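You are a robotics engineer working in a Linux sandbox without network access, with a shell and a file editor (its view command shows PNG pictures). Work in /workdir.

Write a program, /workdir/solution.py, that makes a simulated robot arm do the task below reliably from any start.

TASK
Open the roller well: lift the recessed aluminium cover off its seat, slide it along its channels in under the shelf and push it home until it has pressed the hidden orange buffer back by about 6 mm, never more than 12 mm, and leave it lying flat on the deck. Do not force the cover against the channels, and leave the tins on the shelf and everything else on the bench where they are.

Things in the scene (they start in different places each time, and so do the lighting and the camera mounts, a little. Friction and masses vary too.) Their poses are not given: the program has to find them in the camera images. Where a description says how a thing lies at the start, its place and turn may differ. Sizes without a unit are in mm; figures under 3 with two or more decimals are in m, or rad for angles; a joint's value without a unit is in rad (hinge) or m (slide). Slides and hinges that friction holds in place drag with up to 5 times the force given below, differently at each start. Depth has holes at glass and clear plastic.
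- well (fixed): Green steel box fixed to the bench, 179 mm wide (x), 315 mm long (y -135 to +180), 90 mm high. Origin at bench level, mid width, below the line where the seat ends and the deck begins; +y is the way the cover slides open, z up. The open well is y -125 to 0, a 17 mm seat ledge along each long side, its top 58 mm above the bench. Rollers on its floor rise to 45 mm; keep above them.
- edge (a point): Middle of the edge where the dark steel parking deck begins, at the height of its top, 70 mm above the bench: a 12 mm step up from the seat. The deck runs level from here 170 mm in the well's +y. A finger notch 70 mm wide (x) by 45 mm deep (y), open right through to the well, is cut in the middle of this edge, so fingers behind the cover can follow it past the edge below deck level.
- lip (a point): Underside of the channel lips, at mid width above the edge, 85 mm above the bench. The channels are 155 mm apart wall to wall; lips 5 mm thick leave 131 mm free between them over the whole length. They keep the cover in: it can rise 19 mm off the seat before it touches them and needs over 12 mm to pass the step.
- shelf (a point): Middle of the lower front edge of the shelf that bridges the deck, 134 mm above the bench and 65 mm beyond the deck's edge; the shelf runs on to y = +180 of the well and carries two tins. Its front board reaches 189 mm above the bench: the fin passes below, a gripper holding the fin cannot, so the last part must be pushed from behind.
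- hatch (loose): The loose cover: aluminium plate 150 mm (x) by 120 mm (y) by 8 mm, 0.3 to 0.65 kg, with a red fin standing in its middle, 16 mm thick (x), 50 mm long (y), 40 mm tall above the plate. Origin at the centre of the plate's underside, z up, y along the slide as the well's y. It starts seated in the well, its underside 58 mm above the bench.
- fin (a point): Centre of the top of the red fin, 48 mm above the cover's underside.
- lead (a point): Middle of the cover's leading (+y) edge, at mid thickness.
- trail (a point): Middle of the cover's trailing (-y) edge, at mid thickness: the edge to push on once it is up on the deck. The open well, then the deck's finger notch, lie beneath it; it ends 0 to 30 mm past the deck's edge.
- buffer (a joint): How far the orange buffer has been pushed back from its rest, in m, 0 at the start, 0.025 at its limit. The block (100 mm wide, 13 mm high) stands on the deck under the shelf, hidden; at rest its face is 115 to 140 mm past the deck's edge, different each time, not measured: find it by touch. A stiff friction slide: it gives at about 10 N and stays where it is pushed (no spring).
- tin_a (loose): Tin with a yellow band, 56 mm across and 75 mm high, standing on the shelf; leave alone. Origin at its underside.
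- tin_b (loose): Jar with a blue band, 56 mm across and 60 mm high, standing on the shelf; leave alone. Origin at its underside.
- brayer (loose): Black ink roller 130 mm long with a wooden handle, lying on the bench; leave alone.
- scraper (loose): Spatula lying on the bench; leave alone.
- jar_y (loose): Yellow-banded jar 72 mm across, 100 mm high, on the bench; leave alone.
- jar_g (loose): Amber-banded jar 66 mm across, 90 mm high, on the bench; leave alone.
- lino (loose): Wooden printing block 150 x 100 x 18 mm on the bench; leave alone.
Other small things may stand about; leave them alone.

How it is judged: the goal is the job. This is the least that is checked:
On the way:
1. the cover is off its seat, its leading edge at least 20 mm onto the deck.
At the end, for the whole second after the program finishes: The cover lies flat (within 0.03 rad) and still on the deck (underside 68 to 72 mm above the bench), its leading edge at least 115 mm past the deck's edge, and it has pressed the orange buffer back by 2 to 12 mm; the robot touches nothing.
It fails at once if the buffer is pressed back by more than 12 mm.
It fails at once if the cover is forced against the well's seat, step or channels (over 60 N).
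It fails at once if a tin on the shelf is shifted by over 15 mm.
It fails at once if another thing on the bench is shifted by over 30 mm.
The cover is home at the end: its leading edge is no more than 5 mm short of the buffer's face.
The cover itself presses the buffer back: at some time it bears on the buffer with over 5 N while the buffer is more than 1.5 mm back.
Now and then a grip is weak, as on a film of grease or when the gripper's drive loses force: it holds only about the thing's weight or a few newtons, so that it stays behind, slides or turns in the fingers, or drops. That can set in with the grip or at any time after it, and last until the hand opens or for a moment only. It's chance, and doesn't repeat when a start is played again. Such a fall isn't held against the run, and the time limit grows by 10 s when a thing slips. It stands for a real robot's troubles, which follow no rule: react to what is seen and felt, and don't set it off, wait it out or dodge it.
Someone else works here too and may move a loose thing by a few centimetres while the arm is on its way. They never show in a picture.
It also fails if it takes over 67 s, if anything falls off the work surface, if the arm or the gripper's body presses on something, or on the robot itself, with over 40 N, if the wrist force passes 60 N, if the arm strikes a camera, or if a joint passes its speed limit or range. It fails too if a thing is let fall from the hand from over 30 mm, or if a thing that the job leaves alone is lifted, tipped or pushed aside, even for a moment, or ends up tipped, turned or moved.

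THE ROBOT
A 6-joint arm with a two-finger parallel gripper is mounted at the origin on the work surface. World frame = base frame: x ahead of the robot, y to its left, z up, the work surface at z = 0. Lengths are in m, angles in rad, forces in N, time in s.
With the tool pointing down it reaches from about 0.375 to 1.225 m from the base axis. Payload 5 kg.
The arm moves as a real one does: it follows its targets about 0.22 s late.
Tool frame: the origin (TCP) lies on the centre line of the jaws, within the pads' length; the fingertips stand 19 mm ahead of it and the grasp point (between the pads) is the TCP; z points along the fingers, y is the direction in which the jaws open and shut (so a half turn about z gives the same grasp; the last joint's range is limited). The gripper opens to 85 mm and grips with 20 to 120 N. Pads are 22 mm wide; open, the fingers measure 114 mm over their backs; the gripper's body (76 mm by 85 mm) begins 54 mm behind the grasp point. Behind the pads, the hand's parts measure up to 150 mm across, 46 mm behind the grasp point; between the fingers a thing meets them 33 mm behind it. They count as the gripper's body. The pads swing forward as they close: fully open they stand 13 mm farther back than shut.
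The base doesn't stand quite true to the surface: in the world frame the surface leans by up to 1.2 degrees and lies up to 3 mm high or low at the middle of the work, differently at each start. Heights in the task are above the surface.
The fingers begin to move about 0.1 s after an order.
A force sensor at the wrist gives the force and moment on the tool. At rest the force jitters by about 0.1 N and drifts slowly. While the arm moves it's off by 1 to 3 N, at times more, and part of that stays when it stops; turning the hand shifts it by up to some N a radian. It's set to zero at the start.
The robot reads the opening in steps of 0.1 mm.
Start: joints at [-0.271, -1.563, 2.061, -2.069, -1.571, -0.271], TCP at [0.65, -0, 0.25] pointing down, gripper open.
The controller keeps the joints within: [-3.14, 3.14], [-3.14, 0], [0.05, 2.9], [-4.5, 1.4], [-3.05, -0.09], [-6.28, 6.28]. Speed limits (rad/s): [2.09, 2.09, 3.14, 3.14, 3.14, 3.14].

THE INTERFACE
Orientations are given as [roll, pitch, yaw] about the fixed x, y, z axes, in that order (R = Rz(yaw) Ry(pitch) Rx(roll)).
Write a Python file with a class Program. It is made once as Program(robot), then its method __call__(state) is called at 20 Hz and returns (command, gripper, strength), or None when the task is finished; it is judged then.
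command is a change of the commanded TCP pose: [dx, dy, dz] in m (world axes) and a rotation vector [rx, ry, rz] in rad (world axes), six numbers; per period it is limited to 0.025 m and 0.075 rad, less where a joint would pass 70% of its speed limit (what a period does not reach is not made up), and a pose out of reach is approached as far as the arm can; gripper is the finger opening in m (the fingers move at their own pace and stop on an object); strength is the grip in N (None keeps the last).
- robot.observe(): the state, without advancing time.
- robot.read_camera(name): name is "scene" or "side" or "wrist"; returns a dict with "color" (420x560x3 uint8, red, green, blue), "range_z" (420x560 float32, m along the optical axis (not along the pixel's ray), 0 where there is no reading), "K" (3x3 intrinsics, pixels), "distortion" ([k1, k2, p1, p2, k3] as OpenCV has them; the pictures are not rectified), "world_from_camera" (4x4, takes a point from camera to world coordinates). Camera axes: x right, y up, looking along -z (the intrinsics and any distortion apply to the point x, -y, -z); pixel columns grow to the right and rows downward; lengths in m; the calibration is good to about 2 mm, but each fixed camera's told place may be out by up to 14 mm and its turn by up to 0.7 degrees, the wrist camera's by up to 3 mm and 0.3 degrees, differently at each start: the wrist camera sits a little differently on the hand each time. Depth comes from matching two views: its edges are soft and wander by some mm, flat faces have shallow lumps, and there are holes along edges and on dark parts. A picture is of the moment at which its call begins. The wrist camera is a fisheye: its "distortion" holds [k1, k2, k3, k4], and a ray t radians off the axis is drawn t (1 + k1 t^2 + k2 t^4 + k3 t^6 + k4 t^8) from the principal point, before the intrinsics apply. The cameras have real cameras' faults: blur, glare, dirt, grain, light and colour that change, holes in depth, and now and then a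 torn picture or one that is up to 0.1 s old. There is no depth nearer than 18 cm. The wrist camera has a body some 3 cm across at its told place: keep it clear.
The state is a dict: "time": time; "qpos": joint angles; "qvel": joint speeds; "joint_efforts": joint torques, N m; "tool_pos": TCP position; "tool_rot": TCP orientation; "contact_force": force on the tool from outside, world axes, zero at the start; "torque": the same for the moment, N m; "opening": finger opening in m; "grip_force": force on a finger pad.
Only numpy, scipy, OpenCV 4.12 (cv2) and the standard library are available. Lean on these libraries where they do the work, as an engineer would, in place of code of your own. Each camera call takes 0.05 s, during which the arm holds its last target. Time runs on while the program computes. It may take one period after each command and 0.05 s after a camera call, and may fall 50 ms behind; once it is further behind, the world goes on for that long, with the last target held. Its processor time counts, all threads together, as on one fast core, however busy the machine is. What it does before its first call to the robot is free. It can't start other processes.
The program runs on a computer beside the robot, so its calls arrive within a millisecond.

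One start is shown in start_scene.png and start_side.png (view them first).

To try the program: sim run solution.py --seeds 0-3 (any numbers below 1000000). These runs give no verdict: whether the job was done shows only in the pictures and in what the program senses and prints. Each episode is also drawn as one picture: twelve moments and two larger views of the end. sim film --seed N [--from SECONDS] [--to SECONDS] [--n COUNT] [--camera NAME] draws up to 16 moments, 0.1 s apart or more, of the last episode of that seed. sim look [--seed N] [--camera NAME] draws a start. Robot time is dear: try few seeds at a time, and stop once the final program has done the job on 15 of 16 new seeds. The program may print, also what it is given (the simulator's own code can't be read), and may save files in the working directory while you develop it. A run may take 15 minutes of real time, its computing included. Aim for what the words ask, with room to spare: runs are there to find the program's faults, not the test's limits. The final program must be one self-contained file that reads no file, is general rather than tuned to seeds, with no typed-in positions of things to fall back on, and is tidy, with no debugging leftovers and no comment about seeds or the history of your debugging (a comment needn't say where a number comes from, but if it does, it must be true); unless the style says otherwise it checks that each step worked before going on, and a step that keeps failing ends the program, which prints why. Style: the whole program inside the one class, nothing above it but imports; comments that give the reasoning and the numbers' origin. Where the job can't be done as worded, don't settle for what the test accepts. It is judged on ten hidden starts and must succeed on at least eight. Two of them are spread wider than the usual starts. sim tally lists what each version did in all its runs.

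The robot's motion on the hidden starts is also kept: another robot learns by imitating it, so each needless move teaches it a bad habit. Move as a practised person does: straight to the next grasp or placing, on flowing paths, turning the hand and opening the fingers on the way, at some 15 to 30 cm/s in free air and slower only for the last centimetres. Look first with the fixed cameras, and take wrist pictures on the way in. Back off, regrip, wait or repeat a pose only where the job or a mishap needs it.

View /workdir/start_scene.png

View /workdir/start_side.png

```bash
cd /workdir; ls -la; sim --help; sim run --help; sim look --help; sim film --help; nproc
```

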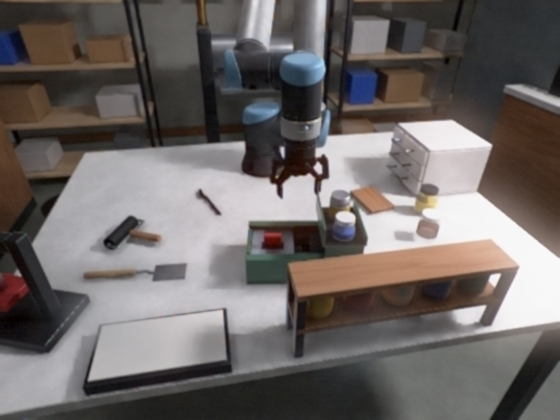

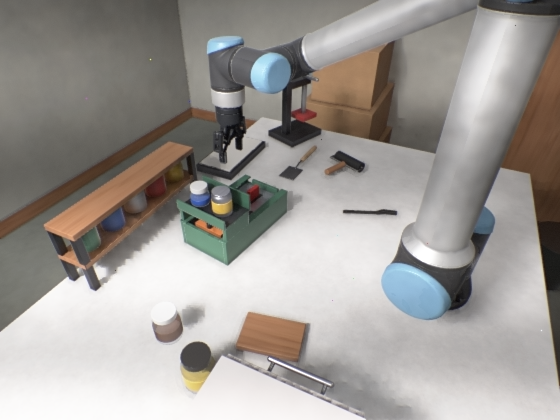

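```text
total 524
drwxr-xr-x  3 agent agent   4096 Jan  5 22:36 .
drwxr-xr-x 23 root  root    4096 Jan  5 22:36 ..
drwxr-xr-x  2 agent agent   4096 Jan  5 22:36 pics
-rw-r--r--  1 agent agent 259035 Jan  1  1970 start_scene.png
-rw-r--r--  1 agent agent 260435 Jan  1  1970 start_side.png
usage: sim [-h] {run,look,film,tally} ...

positional arguments:
  {run,look,film,tally}

options:
  -h, --help            show this help message and exit
usage: sim run [-h] [--seeds SEEDS] [--film] program

positional arguments:
  program

options:
  -h, --help     show this help message and exit
  --seeds SEEDS
  --film
usage: sim look [-h] [--seed SEED] [--camera CAMERA]

options:
  -h, --help       show this help message and exit
  --seed SEED
  --camera CAMERA
usage: sim film [-h] [--seed SEED] [--from START] [--to STOP] [--n N]
                [--camera CAMERA]

options:
  -h, --help       show this help message and exit
  --seed SEED
  --from START
  --to STOP
  --n N
  --camera CAMERA
4
```

```bash
cd /workdir; mkdir -p d; cat > probe.py <<'E'
import numpy as np, pickle, os, time
class Program:
    def __init__(s, robot):
        s.r=robot
    def __call__(s, st):
        d={n:s.r.read_camera(n) for n in ("scene","side","wrist")}
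        d['st']=st
        f='d/p_%d.pkl'%time.time_ns()
        pickle.dump(d,open(f,'wb'))
        print(f, st)
        for n in ("scene","side","wrist"): print(n,d[n]['K'],d[n]['distortion'],d[n]['world_from_camera'])
        return None
E
sim run probe.py --seeds 0-7 > probe.log; head -70 probe.log; grep -o 'd/p_[0-9]*' probe.log; ls d pics; python3 -c "import matplotlib; print(1)"
```

```text
seed 0: ran (1.45 s)
  peaks (forces smoothed over 0.04 s; joint_speed as a share of its limit): {'wrist_N': 0.02, 'joint_speed': 0.0}
  printed:
    d/p_1799188691209259612.pkl {'time': 0.0, 'qpos': array([-0.27101662, -1.56330906,  2.06123186, -2.06879357, -1.57079999,
           -0.27104342]), 'qvel': array([ 1.06032517e-03, -5.72080864e-04, -2.01057344e-03, -1.11044348e-03,
           -1.76266951e-03,  5.98976665e-05]), 'joint_efforts': array([-5.52066168e-01, -4.18585387e+01, -4.15514529e+01, -4.13907850e+00,
           -2.62375509e-02,  7.06914267e-03]), 'tool_pos': array([ 6.49998893e-01, -1.33887634e-05,  2.50331243e-01]), 'tool_rot': array([ 3.14156920e+00, -7.07488916e-05,  2.68053113e-05]), 'contact_force': array([0., 0., 0.]), 'torque': array([-7.63415985e-05, -1.07415068e-03,  6.49764917e-04]), 'grip_force': 0.0, 'opening': 0.085384}
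    scene [[374.24333333   0.         279.5       ]
     [  0.         374.24333333 209.5       ]
     [  0.           0.           1.        ]] [-0.05  0.06  0.    0.    0.  ] [[ 0.19354549 -0.54560147  0.81538897  1.43966914]
     [ 0.98087787  0.09027568 -0.1724207  -0.20615267]
     [ 0.02046319  0.83316825  0.55264086  0.76584646]
     [ 0.          0.          0.          1.        ]]
    side [[380.52      0.      282.44875]
     [  0.      380.03    209.47375]
     [  0.        0.        1.     ]] [-5.412e-02  6.110e-02 -9.800e-04 -9.000e-05 -2.060e-02] [[-0.91326584  0.25851099 -0.31482944  0.12559161]
     [-0.40707236 -0.54989438  0.72932042  0.82915549]
     [ 0.01541441  0.79422178  0.60743243  0.79938391]
     [ 0.          0.          0.          1.        ]]
    wrist [[216.9825   0.     278.576 ]
     [  0.     217.0945 209.4195]
     [  0.       0.       1.    ]] [-0.02317  0.00144 -0.00121 -0.00016] [[ 3.32757537e-04  9.51147469e-01  3.08736753e-01  7.29430108e-01]
     [-9.99999921e-01  3.83018529e-04 -1.02189304e-04 -1.86403437e-02]
     [-2.15448994e-04 -3.08736694e-01  9.51147521e-01  3.76113993e-01]
     [ 0.00000000e+00  0.00000000e+00  0.00000000e+00  1.00000000e+00]]
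seed 1: ran (1.45 s)
  peaks (forces smoothed over 0.04 s; joint_speed as a share of its limit): {'wrist_N': 0.04, 'joint_speed': 0.0}
  printed:
    d/p_1799188691033562876.pkl {'time': 0.0, 'qpos': array([-0.27099637, -1.56329059,  2.06120387, -2.06881372, -1.57079417,
           -0.27098992]), 'qvel': array([-0.0006303 ,  0.00021621, -0.00208281,  0.00033289,  0.00100642,
            0.00184033]), 'joint_efforts': array([-2.83055452e-01, -4.09550225e+01, -4.18151521e+01, -4.16114354e+00,
            2.62493573e-02,  1.64534295e-02]), 'tool_pos': array([ 6.50020469e-01, -4.58477472e-06,  2.50339495e-01]), 'tool_rot': array([ 3.14156686e+00, -1.00887802e-04, -6.44235400e-06]), 'contact_force': array([0., 0., 0.]), 'torque': array([0.01245002, 0.00829953, 0.0046913 ]), 'grip_force': 0.0, 'opening': 0.085384}
    scene [[374.24333333   0.         279.5       ]
     [  0.         374.24333333 209.5       ]
     [  0.           0.           1.        ]] [-0.05  0.06  0.    0.    0.  ] [[ 0.21625219 -0.51307459  0.83065604  1.45742457]
     [ 0.97631097  0.10736351 -0.18785622 -0.2159116 ]
     [ 0.00720211  0.85160293  0.52413795  0.70369499]
     [ 0.          0.          0.          1.        ]]
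    side [[380.52      0.      282.44875]
     [  0.      380.03    209.47375]
     [  0.        0.        1.     ]] [-5.412e-02  6.110e-02 -9.800e-04 -9.000e-05 -2.060e-02] [[-0.92602163  0.22988494 -0.29939415  0.13844197]
     [-0.37746669 -0.56041519  0.73719313  0.85238088]
     [ 0.00168457  0.7956681   0.6057305   0.80735632]
     [ 0.          0.          0.          1.        ]]
    wrist [[216.9825   0.     278.576 ]
     [  0.     217.0945 209.4195]
     [  0.       0.       1.    ]] [-0.02317  0.00144 -0.00121 -0.00016] [[ 3.32552842e-04  9.51147311e-01  3.08737238e-01  7.29429362e-01]
     [-9.99999921e-01  3.82889257e-04 -1.02453698e-04 -1.86468561e-02]
     [-2.15660732e-04 -3.08737180e-01  9.51147364e-01  3.76114280e-01]
     [ 0.00000000e+00  0.00000000e+00  0.00000000e+00  1.00000000e+00]]
seed 2: ran (1.45 s)
  peaks (forces smoothed over 0.04 s; joint_speed as a share of its limit): {'wrist_N': 0.03, 'joint_speed': 0.0}
  printed:
    d/p_1799188690875874924.pkl {'time': 0.0, 'qpos': array([-0.27096915, -1.56328985,  2.06121635, -2.06879558, -1.57081635,
           -0.27097374]), 'qvel': array([-0.0005559 , -0.00077338,  0.00151536,  0.00046836,  0.00115014,
           -0.00151285]), 'joint_efforts': array([-6.06630044e-01, -4.21189366e+01, -4.14820629e+01, -4.13270749e+00,
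           -3.21368922e-02, -1.26888038e-02]), 'tool_pos': array([6.50007638e-01, 1.04302607e-05, 2.50329097e-01]), 'tool_rot': array([ 3.14155388e+00, -6.47358373e-05,  4.58899775e-06]), 'contact_force': array([0., 0., 0.]), 'torque': array([-0.00019112,  0.00180872,  0.00136394]), 'grip_force': 0.0, 'opening': 0.085384}
    scene [[374.24333333   0.         279.5       ]
     [  0.         374.24333333 209.5       ]
     [  0.           0.           1.        ]] [-0.05  0.06  0.    0.    0.  ] [[ 1.85382857e-01 -5.44355793e-01  8.18113664e-01  1.45351663e+00]
     [ 9.82666017e-01  1.01987870e-01 -1.54809474e-01 -1.95330636e-01]
     [ 8.33764517e-04  8.32631518e-01  5.53826742e-01  7.43786936e-01]
     [ 0.00000000e+00  0.00000000e+00  0.00000000e+00  1.00000000e+00]]
    side [[380.52      0.      282.44875]
     [  0.      380.03    209.47375]
     [  0.        0.        1.     ]] [-5.412e-02  6.110e-02 -9.800e-04 -9.000e-05 -2.060e-02] [[-0.91373743  0.24056538 -0.32743274  0.12067954]
     [-0.40614626 -0.56333227  0.71951509  0.84883265]
     [-0.01136301  0.79043346  0.61244251  0.83586627]
     [ 0.          0.          0.          1.        ]]
    wrist [[216.9825   0.     278.576 ]
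d/p_1799188691209259612
d/p_1799188691033562876
d/p_1799188690875874924
d/p_1799188691249434251
d/p_1799188694897446770
d/p_1799188694657788099
d/p_1799188694977923238
d/p_1799188695522629957
d:
p_1799188690875874924.pkl
p_1799188691033562876.pkl
p_1799188691209259612.pkl
p_1799188691249434251.pkl
p_1799188694657788099.pkl
p_1799188694897446770.pkl
p_1799188694977923238.pkl
p_1799188695522629957.pkl

pics:
Traceback (most recent call last):
  File "<string>", line 1, in <module>
    import matplotlib; print(1)
    ^^^^^^^^^^^^^^^^^
ModuleNotFoundError: No module named 'matplotlib'
```

```bash
cd /workdir; i=0; for f in $(grep -o 'd/p_[0-9]*' probe.log); do mv $f.pkl d/s$i.pkl; i=$((i+1)); done
cat > v.py <<'E'
import pickle,cv2,numpy as np
D=[pickle.load(open(f'd/s{i}.pkl','rb')) for i in range(8)]
for n in ("scene","side","wrist"):
    ims=[d[n]['color'][:,:,::-1] for d in D]+[np.zeros((420,560,3),np.uint8)]
    cv2.imwrite(f'pics/{n}.png',np.vstack([np.hstack(ims[i:i+3]) for i in (0,3,6)]))
E
python3 v.py
```

View /workdir/pics/scene.png

View /workdir/pics/side.png

View /workdir/pics/wrist.png

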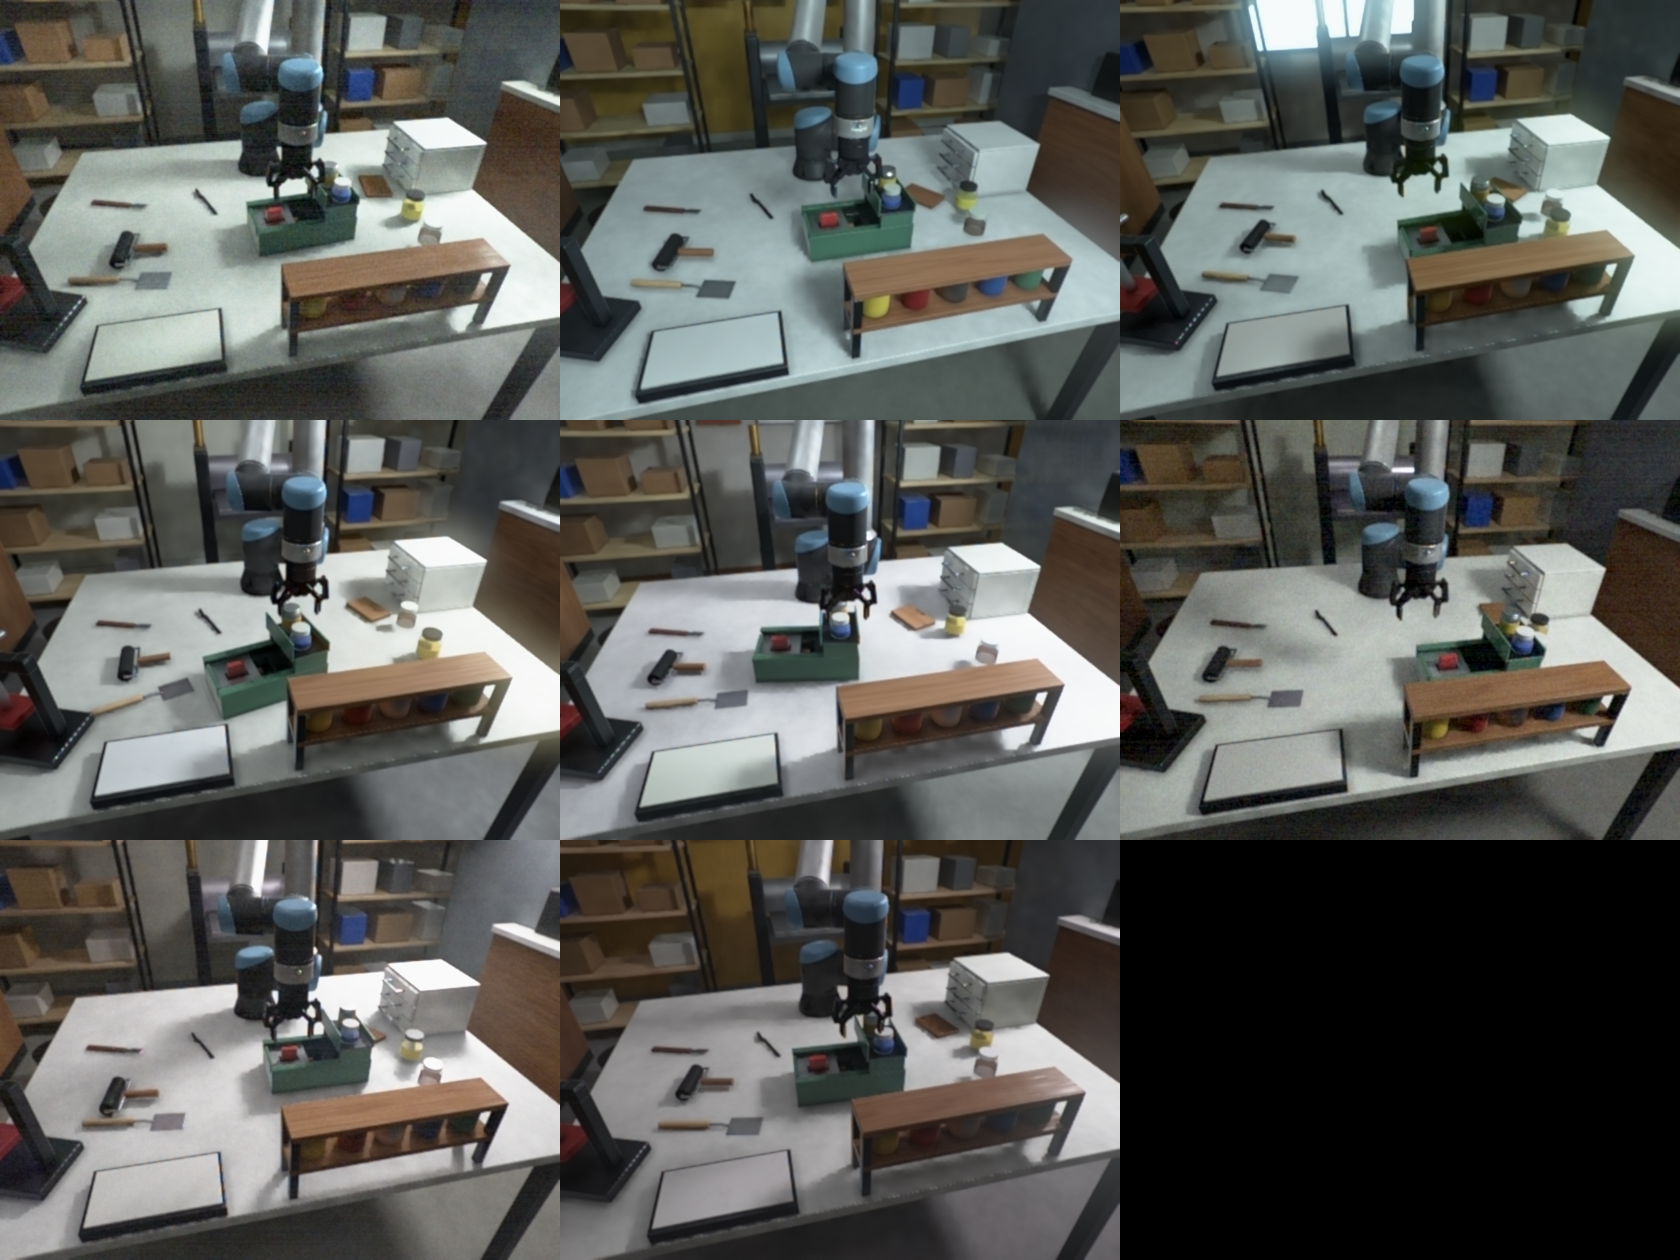

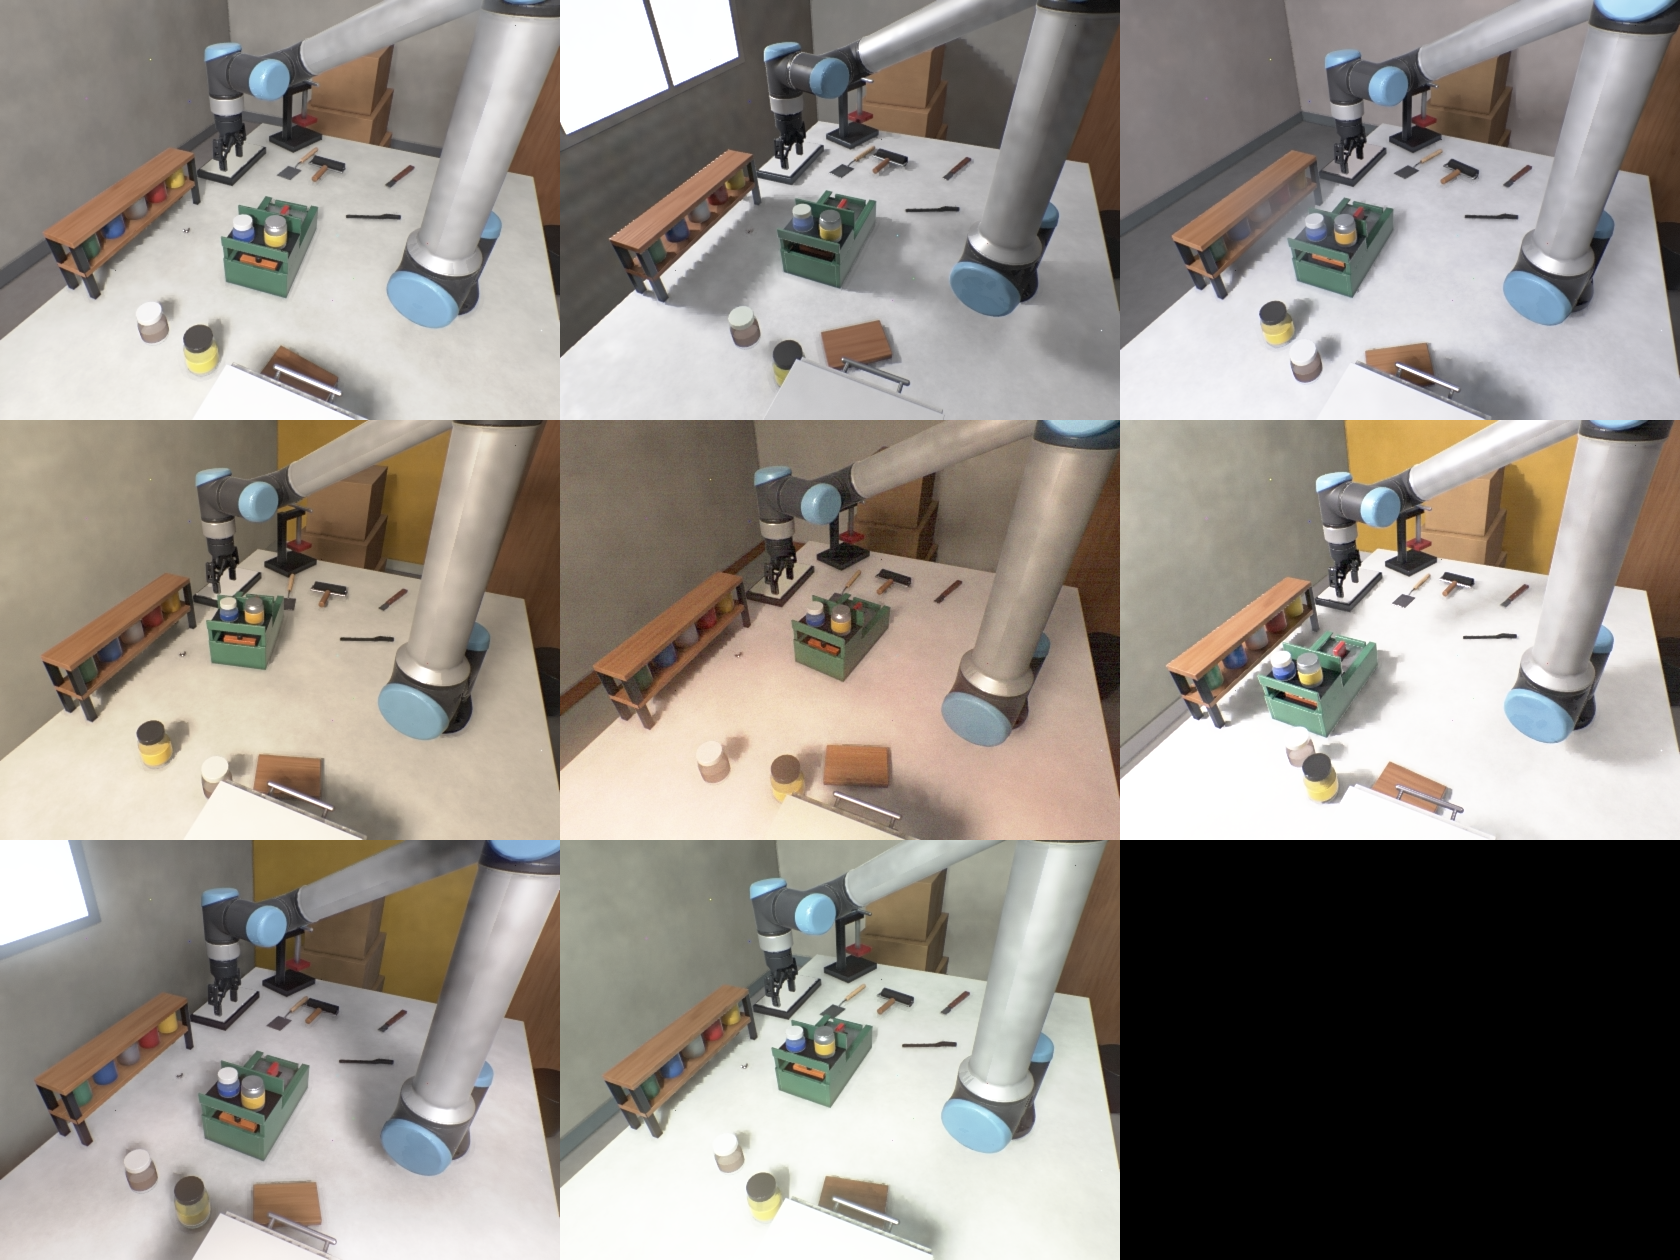

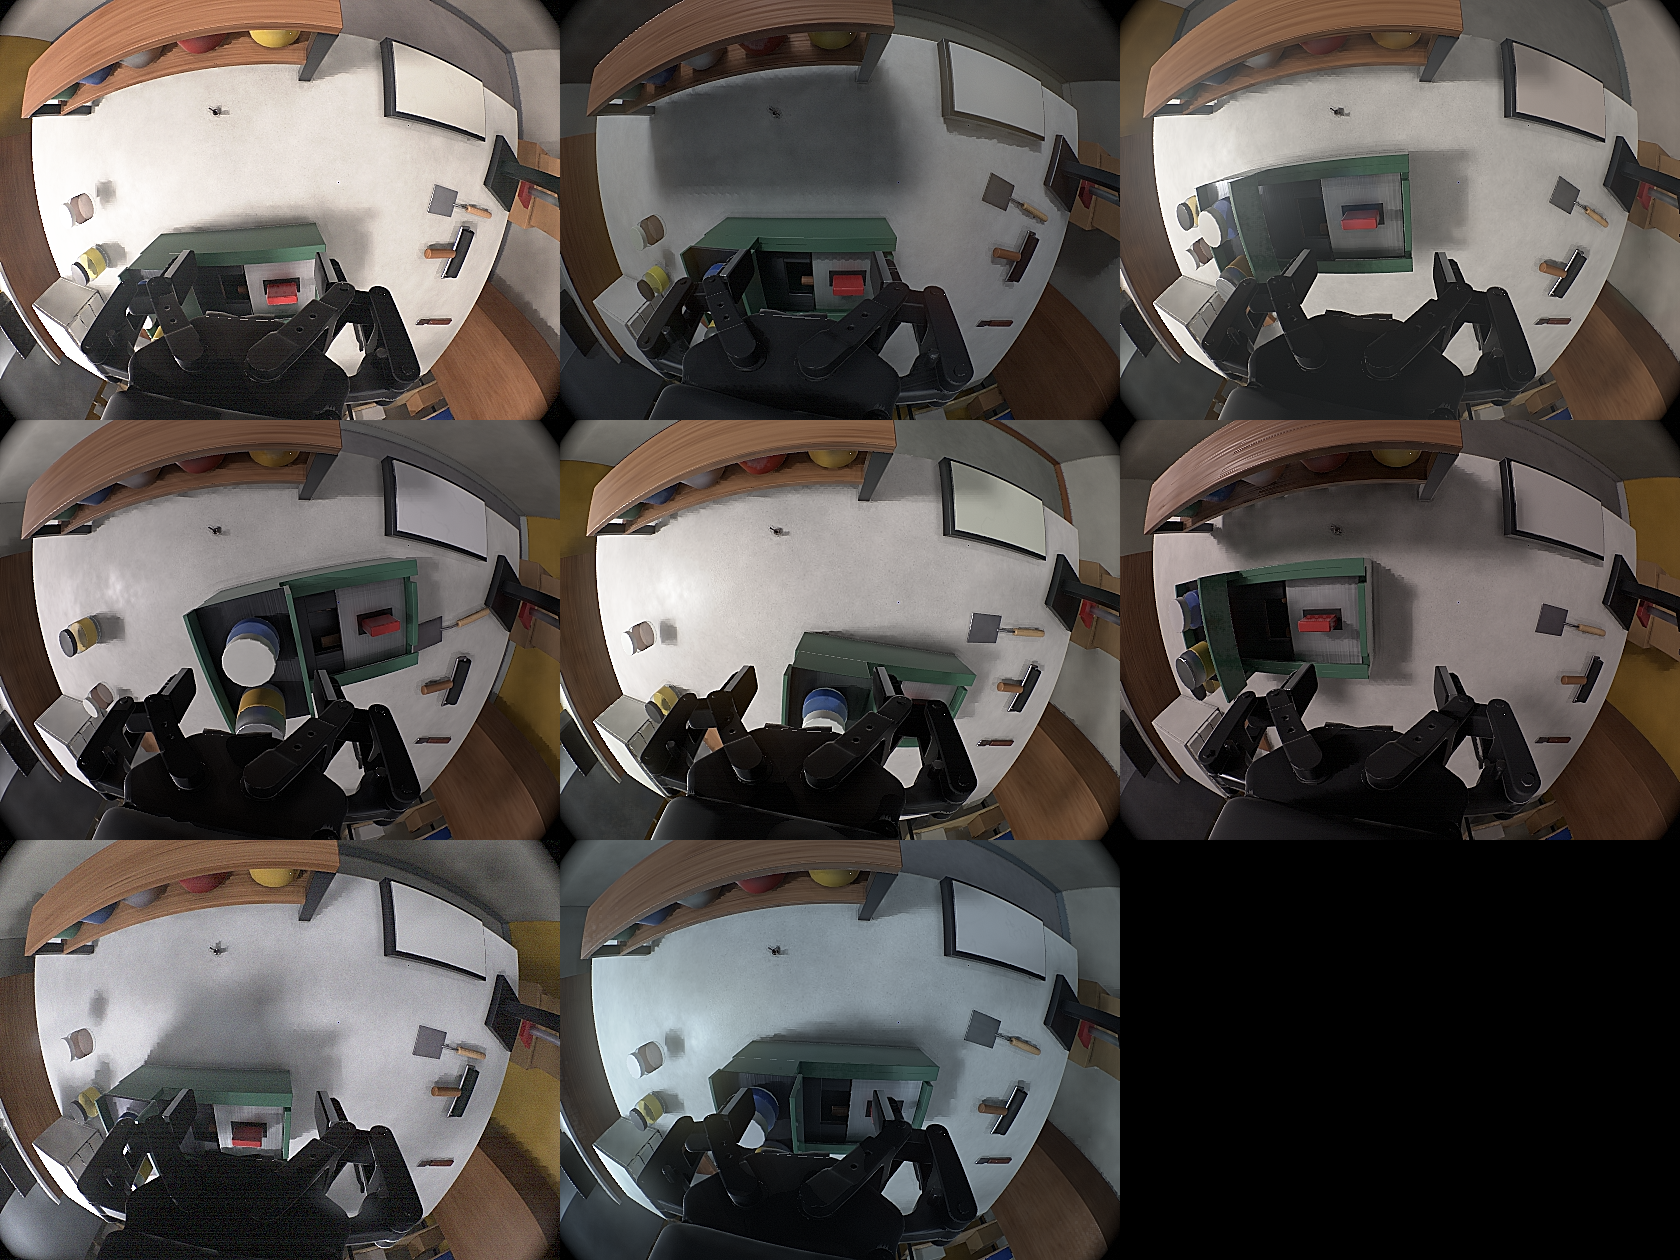

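```bash
cd /workdir; cat > u.py <<'E'
import pickle,cv2,numpy as np
def cloud(c,fish):
    u,v=np.meshgrid(np.arange(560.),np.arange(420.))
    p=np.stack([u,v],-1).reshape(-1,1,2)
    n=(cv2.fisheye.undistortPoints(p,c['K'],np.array(c['distortion'])) if fish else cv2.undistortPoints(p,c['K'],np.array(c['distortion']))).reshape(420,560,2)
    z=c['range_z']
    P=np.stack([n[...,0]*z,-n[...,1]*z,-z],-1)
    T=c['world_from_camera']
    return P@T[:3,:3].T+T[:3,3], z>0
E
cat > v2.py <<'E'
from u import *
rows=[]
for i in (2,4,5):
    d=pickle.load(open(f'd/s{i}.pkl','rb'))
    r=[]
    for n in ("scene","side","wrist"):
        P,ok=cloud(d[n],n=='wrist'); C=d[n]['color'][ok]; P=P[ok]
        m=(P[:,2]<.22)&(abs(P[:,0]-.65)<.24)&(abs(P[:,1]-.05)<.24); P=P[m];C=C[m]
        o=np.argsort(P[:,2]);P=P[o];C=C[o]
        im=np.zeros((240,240,3),np.uint8);h=im.copy()
        a=((P[:,0]-.41)*500).astype(int);b=((P[:,1]+.19)*500).astype(int)
        im[a,b]=C[:,::-1];h[a,b]=cv2.applyColorMap(np.clip(P[:,2]*1200+15,0,255).astype(np.uint8)[:,None],cv2.COLORMAP_TURBO)[:,0]
        r+=[im,h]
    rows.append(np.hstack(r))
cv2.imwrite('pics/top.png',cv2.resize(np.vstack(rows),None,fx=1.35,fy=1.35))
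E
python3 v2.py
```

View /workdir/pics/top.png

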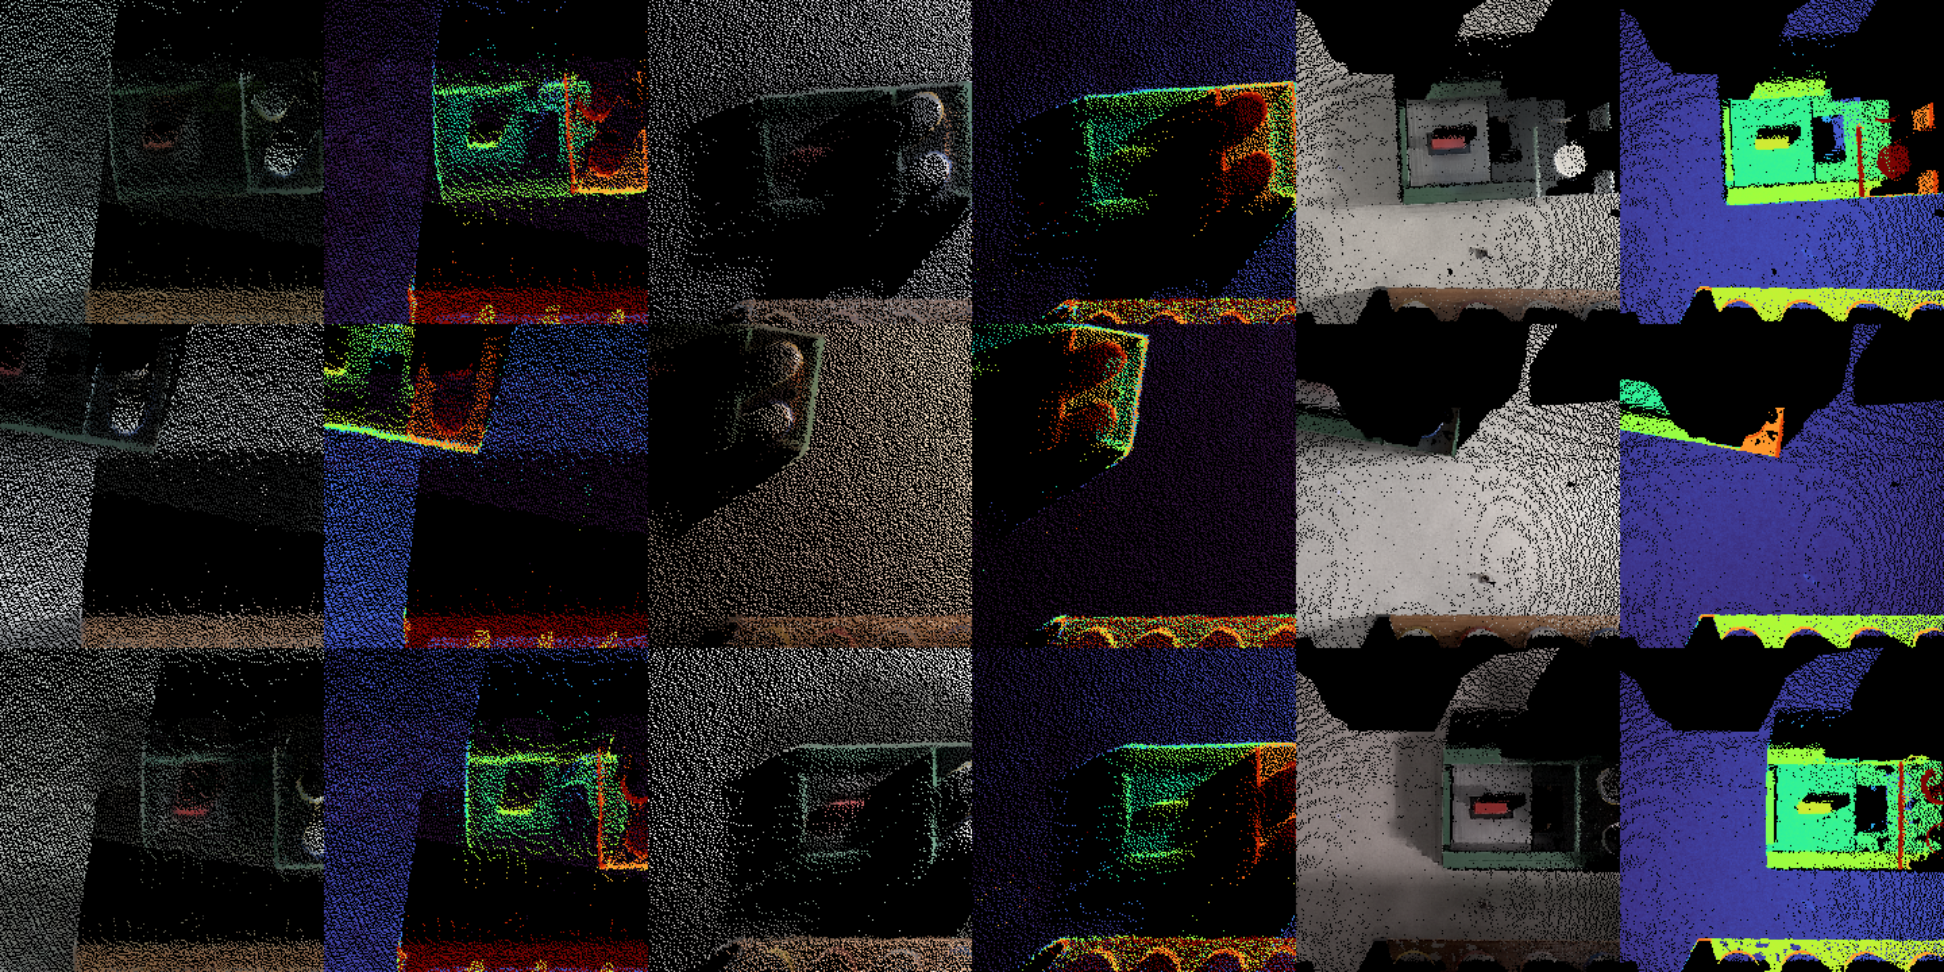

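```bash
cd /workdir; cat >> u.py <<'E'
def bench(P):
    m=(np.abs(P[:,2])<.04)&(np.hypot(P[:,0],P[:,1])<1.2)&(P[:,0]>.1)
    Q=P[m]; A=np.c_[Q[:,:2],np.ones(len(Q))]; k=np.ones(len(Q),bool)
    for tol in (.015,.008,.005,.004):
        c=np.linalg.lstsq(A[k],Q[k,2],rcond=None)[0]; k=np.abs(A@c-Q[:,2])<tol
    return c
def coarse(d,dbg=None):
    G=[];cs=[]
    for n in ('scene','side'):
        P,ok=cloud(d[n],False); C=cv2.blur(d[n]['color'],(3,3))[ok].astype(float); P=P[ok]
        c=bench(P[::15]); cs.append(c); h=P[:,2]-P[:,:2]@c[:2]-c[2]
        C/=np.median(C[abs(h)<.005],0)
        g=(C[:,1]>1.2*C[:,0])&(C[:,1]>1.05*C[:,2])&(C[:,1]>.1)&(h>.015)&(h<.2)&(np.hypot(P[:,0],P[:,1])<1.25)&(P[:,0]>.1)
        if dbg is not None:
            im=d[n]['color'][:,:,::-1].copy(); M=np.zeros(ok.shape,bool);M[ok]=g; im[M]=(255,0,255); dbg.append(im[120:330,40:520])
        G.append(np.c_[P[g,:2],h[g]])
    G=np.vstack(G); ij=((G[:,:2]+1.3)/.01).astype(int)
    H=np.zeros((260,260)); np.add.at(H,tuple(ij.T),1)
    _,L=cv2.connectedComponents(cv2.dilate((H>=3).astype(np.uint8),np.ones((2,2),np.uint8)))
    l=(L*(H>=3))[tuple(ij.T)]; G=G[l==np.bincount(l[l>0]).argmax()]
    ctr,sz,a=cv2.minAreaRect(G[:,:2].astype(np.float32)); a=np.radians(a)
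    if sz[0]>sz[1]: a-=np.pi/2
    y=np.array([-np.sin(a),np.cos(a)])
    if (G[G[:,2]>.11,:2].mean(0)-ctr)@y<0: y=-y
    o=ctr-.0225*y; c=np.mean(cs,0)
    return np.r_[o,o@c[:2]+c[2]],np.arctan2(-y[0],y[1]),sz,cs,len(G)
E
cat > v3.py <<'E'
from u import *
np.set_printoptions(precision=4,suppress=True)
dbg=[]
for i in range(8):
    print(coarse(pickle.load(open(f'd/s{i}.pkl','rb')),dbg))
cv2.imwrite('pics/g.png',np.vstack([np.hstack(dbg[i:i+4]) for i in range(0,16,4)]))
E
python3 v3.py
cat u.py > probe2.py; cat >> probe2.py <<'E'
from scipy.spatial.transform import Rotation as Ro
class Program:
    def __init__(s, robot):
        s.r=robot; s.g=s.run()
    def __call__(s, st):
        s.st=st; return next(s.g,None)
    def run(s):
        d={n:s.r.read_camera(n) for n in ("scene","side")}
        o,a,*_=coarse(d); y=np.array([-np.sin(a),np.cos(a),0])
        p=s.st['tool_pos'].copy(); out=[]
        for z,n,rot in((.24,36,a-np.pi/2),(.19,10,0),(.15,10,0)):
            g=o-.0625*y+[0,0,z]
            w=np.sin(np.pi*(np.arange(n)+.5)/n);w/=w.sum()
            for i in range(n):
                yield np.r_[(g-p)*w[i],0,0,rot/n],.05,60
                if i==n-1: out.append((s.r.observe(),s.r.read_camera('wrist')))
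            p=g
            for i in range(10): yield np.zeros(6),.05,60
            out.append((s.r.observe(),s.r.read_camera('wrist')))
        f='d/h_%d.pkl'%(o[0]*1000); print(f)
        pickle.dump((o,a,out),open(f,'wb'))
E
sim run probe2.py --seeds 3-5
```

View /workdir/pics/g.png

```text
(array([0.4883, 0.0374, 0.0037]), np.float64(0.08902013753277685), (0.19191837310791016, 0.33242419362068176), [array([-0.0089,  0.0192,  0.0238]), array([-0.0112,  0.0163, -0.0078])], 5233)
(array([ 0.5091,  0.0263, -0.0082]), np.float64(0.013970878580123034), (0.19899751245975494, 0.3263351321220398), [array([-0.0148,  0.0047,  0.0012]), array([-0.0219, -0.0041,  0.0009])], 6250)
(array([ 0.6214,  0.1117, -0.0024]), np.float64(0.06697718231851542), (0.19737626612186432, 0.32401904463768005), [array([ 0.0029,  0.0252, -0.0074]), array([ 0.0121,  0.0189, -0.0117])], 4219)
(array([ 0.6353, -0.1087,  0.0017]), np.float64(0.22979648058528987), (0.18691734969615936, 0.3277378976345062), [array([ 0.0216,  0.0014, -0.0199]), array([ 0.0217, -0.005 , -0.0047])], 4944)
(array([ 0.4897, -0.1208,  0.0017]), np.float64(-0.1682623792547868), (0.32538336515426636, 0.18296344578266144), [array([-0.0187, -0.0034,  0.0252]), array([-0.0186,  0.0023, -0.0037])], 4959)
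(array([0.6508, 0.164 , 0.0038]), np.float64(0.0020411060864200365), (0.19787520170211792, 0.33081236481666565), [array([-0.0059,  0.0124,  0.0088]), array([ 0.0014,  0.0232, -0.0042])], 3958)
(array([0.4886, 0.1051, 0.0055]), np.float64(-0.02128797817354844), (0.3229515850543976, 0.1926925629377365), [array([-0.0107,  0.0046,  0.009 ]), array([-0.0061,  0.0025,  0.0095])], 4876)
(array([ 0.596 , -0.0026,  0.0034]), np.float64(0.3387877130668413), (0.1707475334405899, 0.3528045415878296), [array([0.0024, 0.0196, 0.005 ]), array([ 0.0084,  0.0165, -0.0045])], 4156)
seed 3: ran (6.07 s, 0.07 s of it while the program computed)
  peaks (forces smoothed over 0.04 s; joint_speed as a share of its limit): {'wrist_N': 0.82, 'joint_speed': 0.22}
  printed:
    d/h_635.pkl
seed 4: ran (6.06 s, 0.06 s of it while the program computed)
  peaks (forces smoothed over 0.04 s; joint_speed as a share of its limit): {'wrist_N': 0.83, 'joint_speed': 0.27}
  printed:
    d/h_489.pkl
seed 5: ran (6.06 s, 0.06 s of it while the program computed)
  peaks (forces smoothed over 0.04 s; joint_speed as a share of its limit): {'wrist_N': 0.83, 'joint_speed': 0.32}
  printed:
    d/h_650.pkl
seed 3 drawn, picture: /workdir/pics/film_11_3.png
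seed 4 drawn, picture: /workdir/pics/film_11_4.png
seed 5 drawn, picture: /workdir/pics/film_11_5.png
3 run
```

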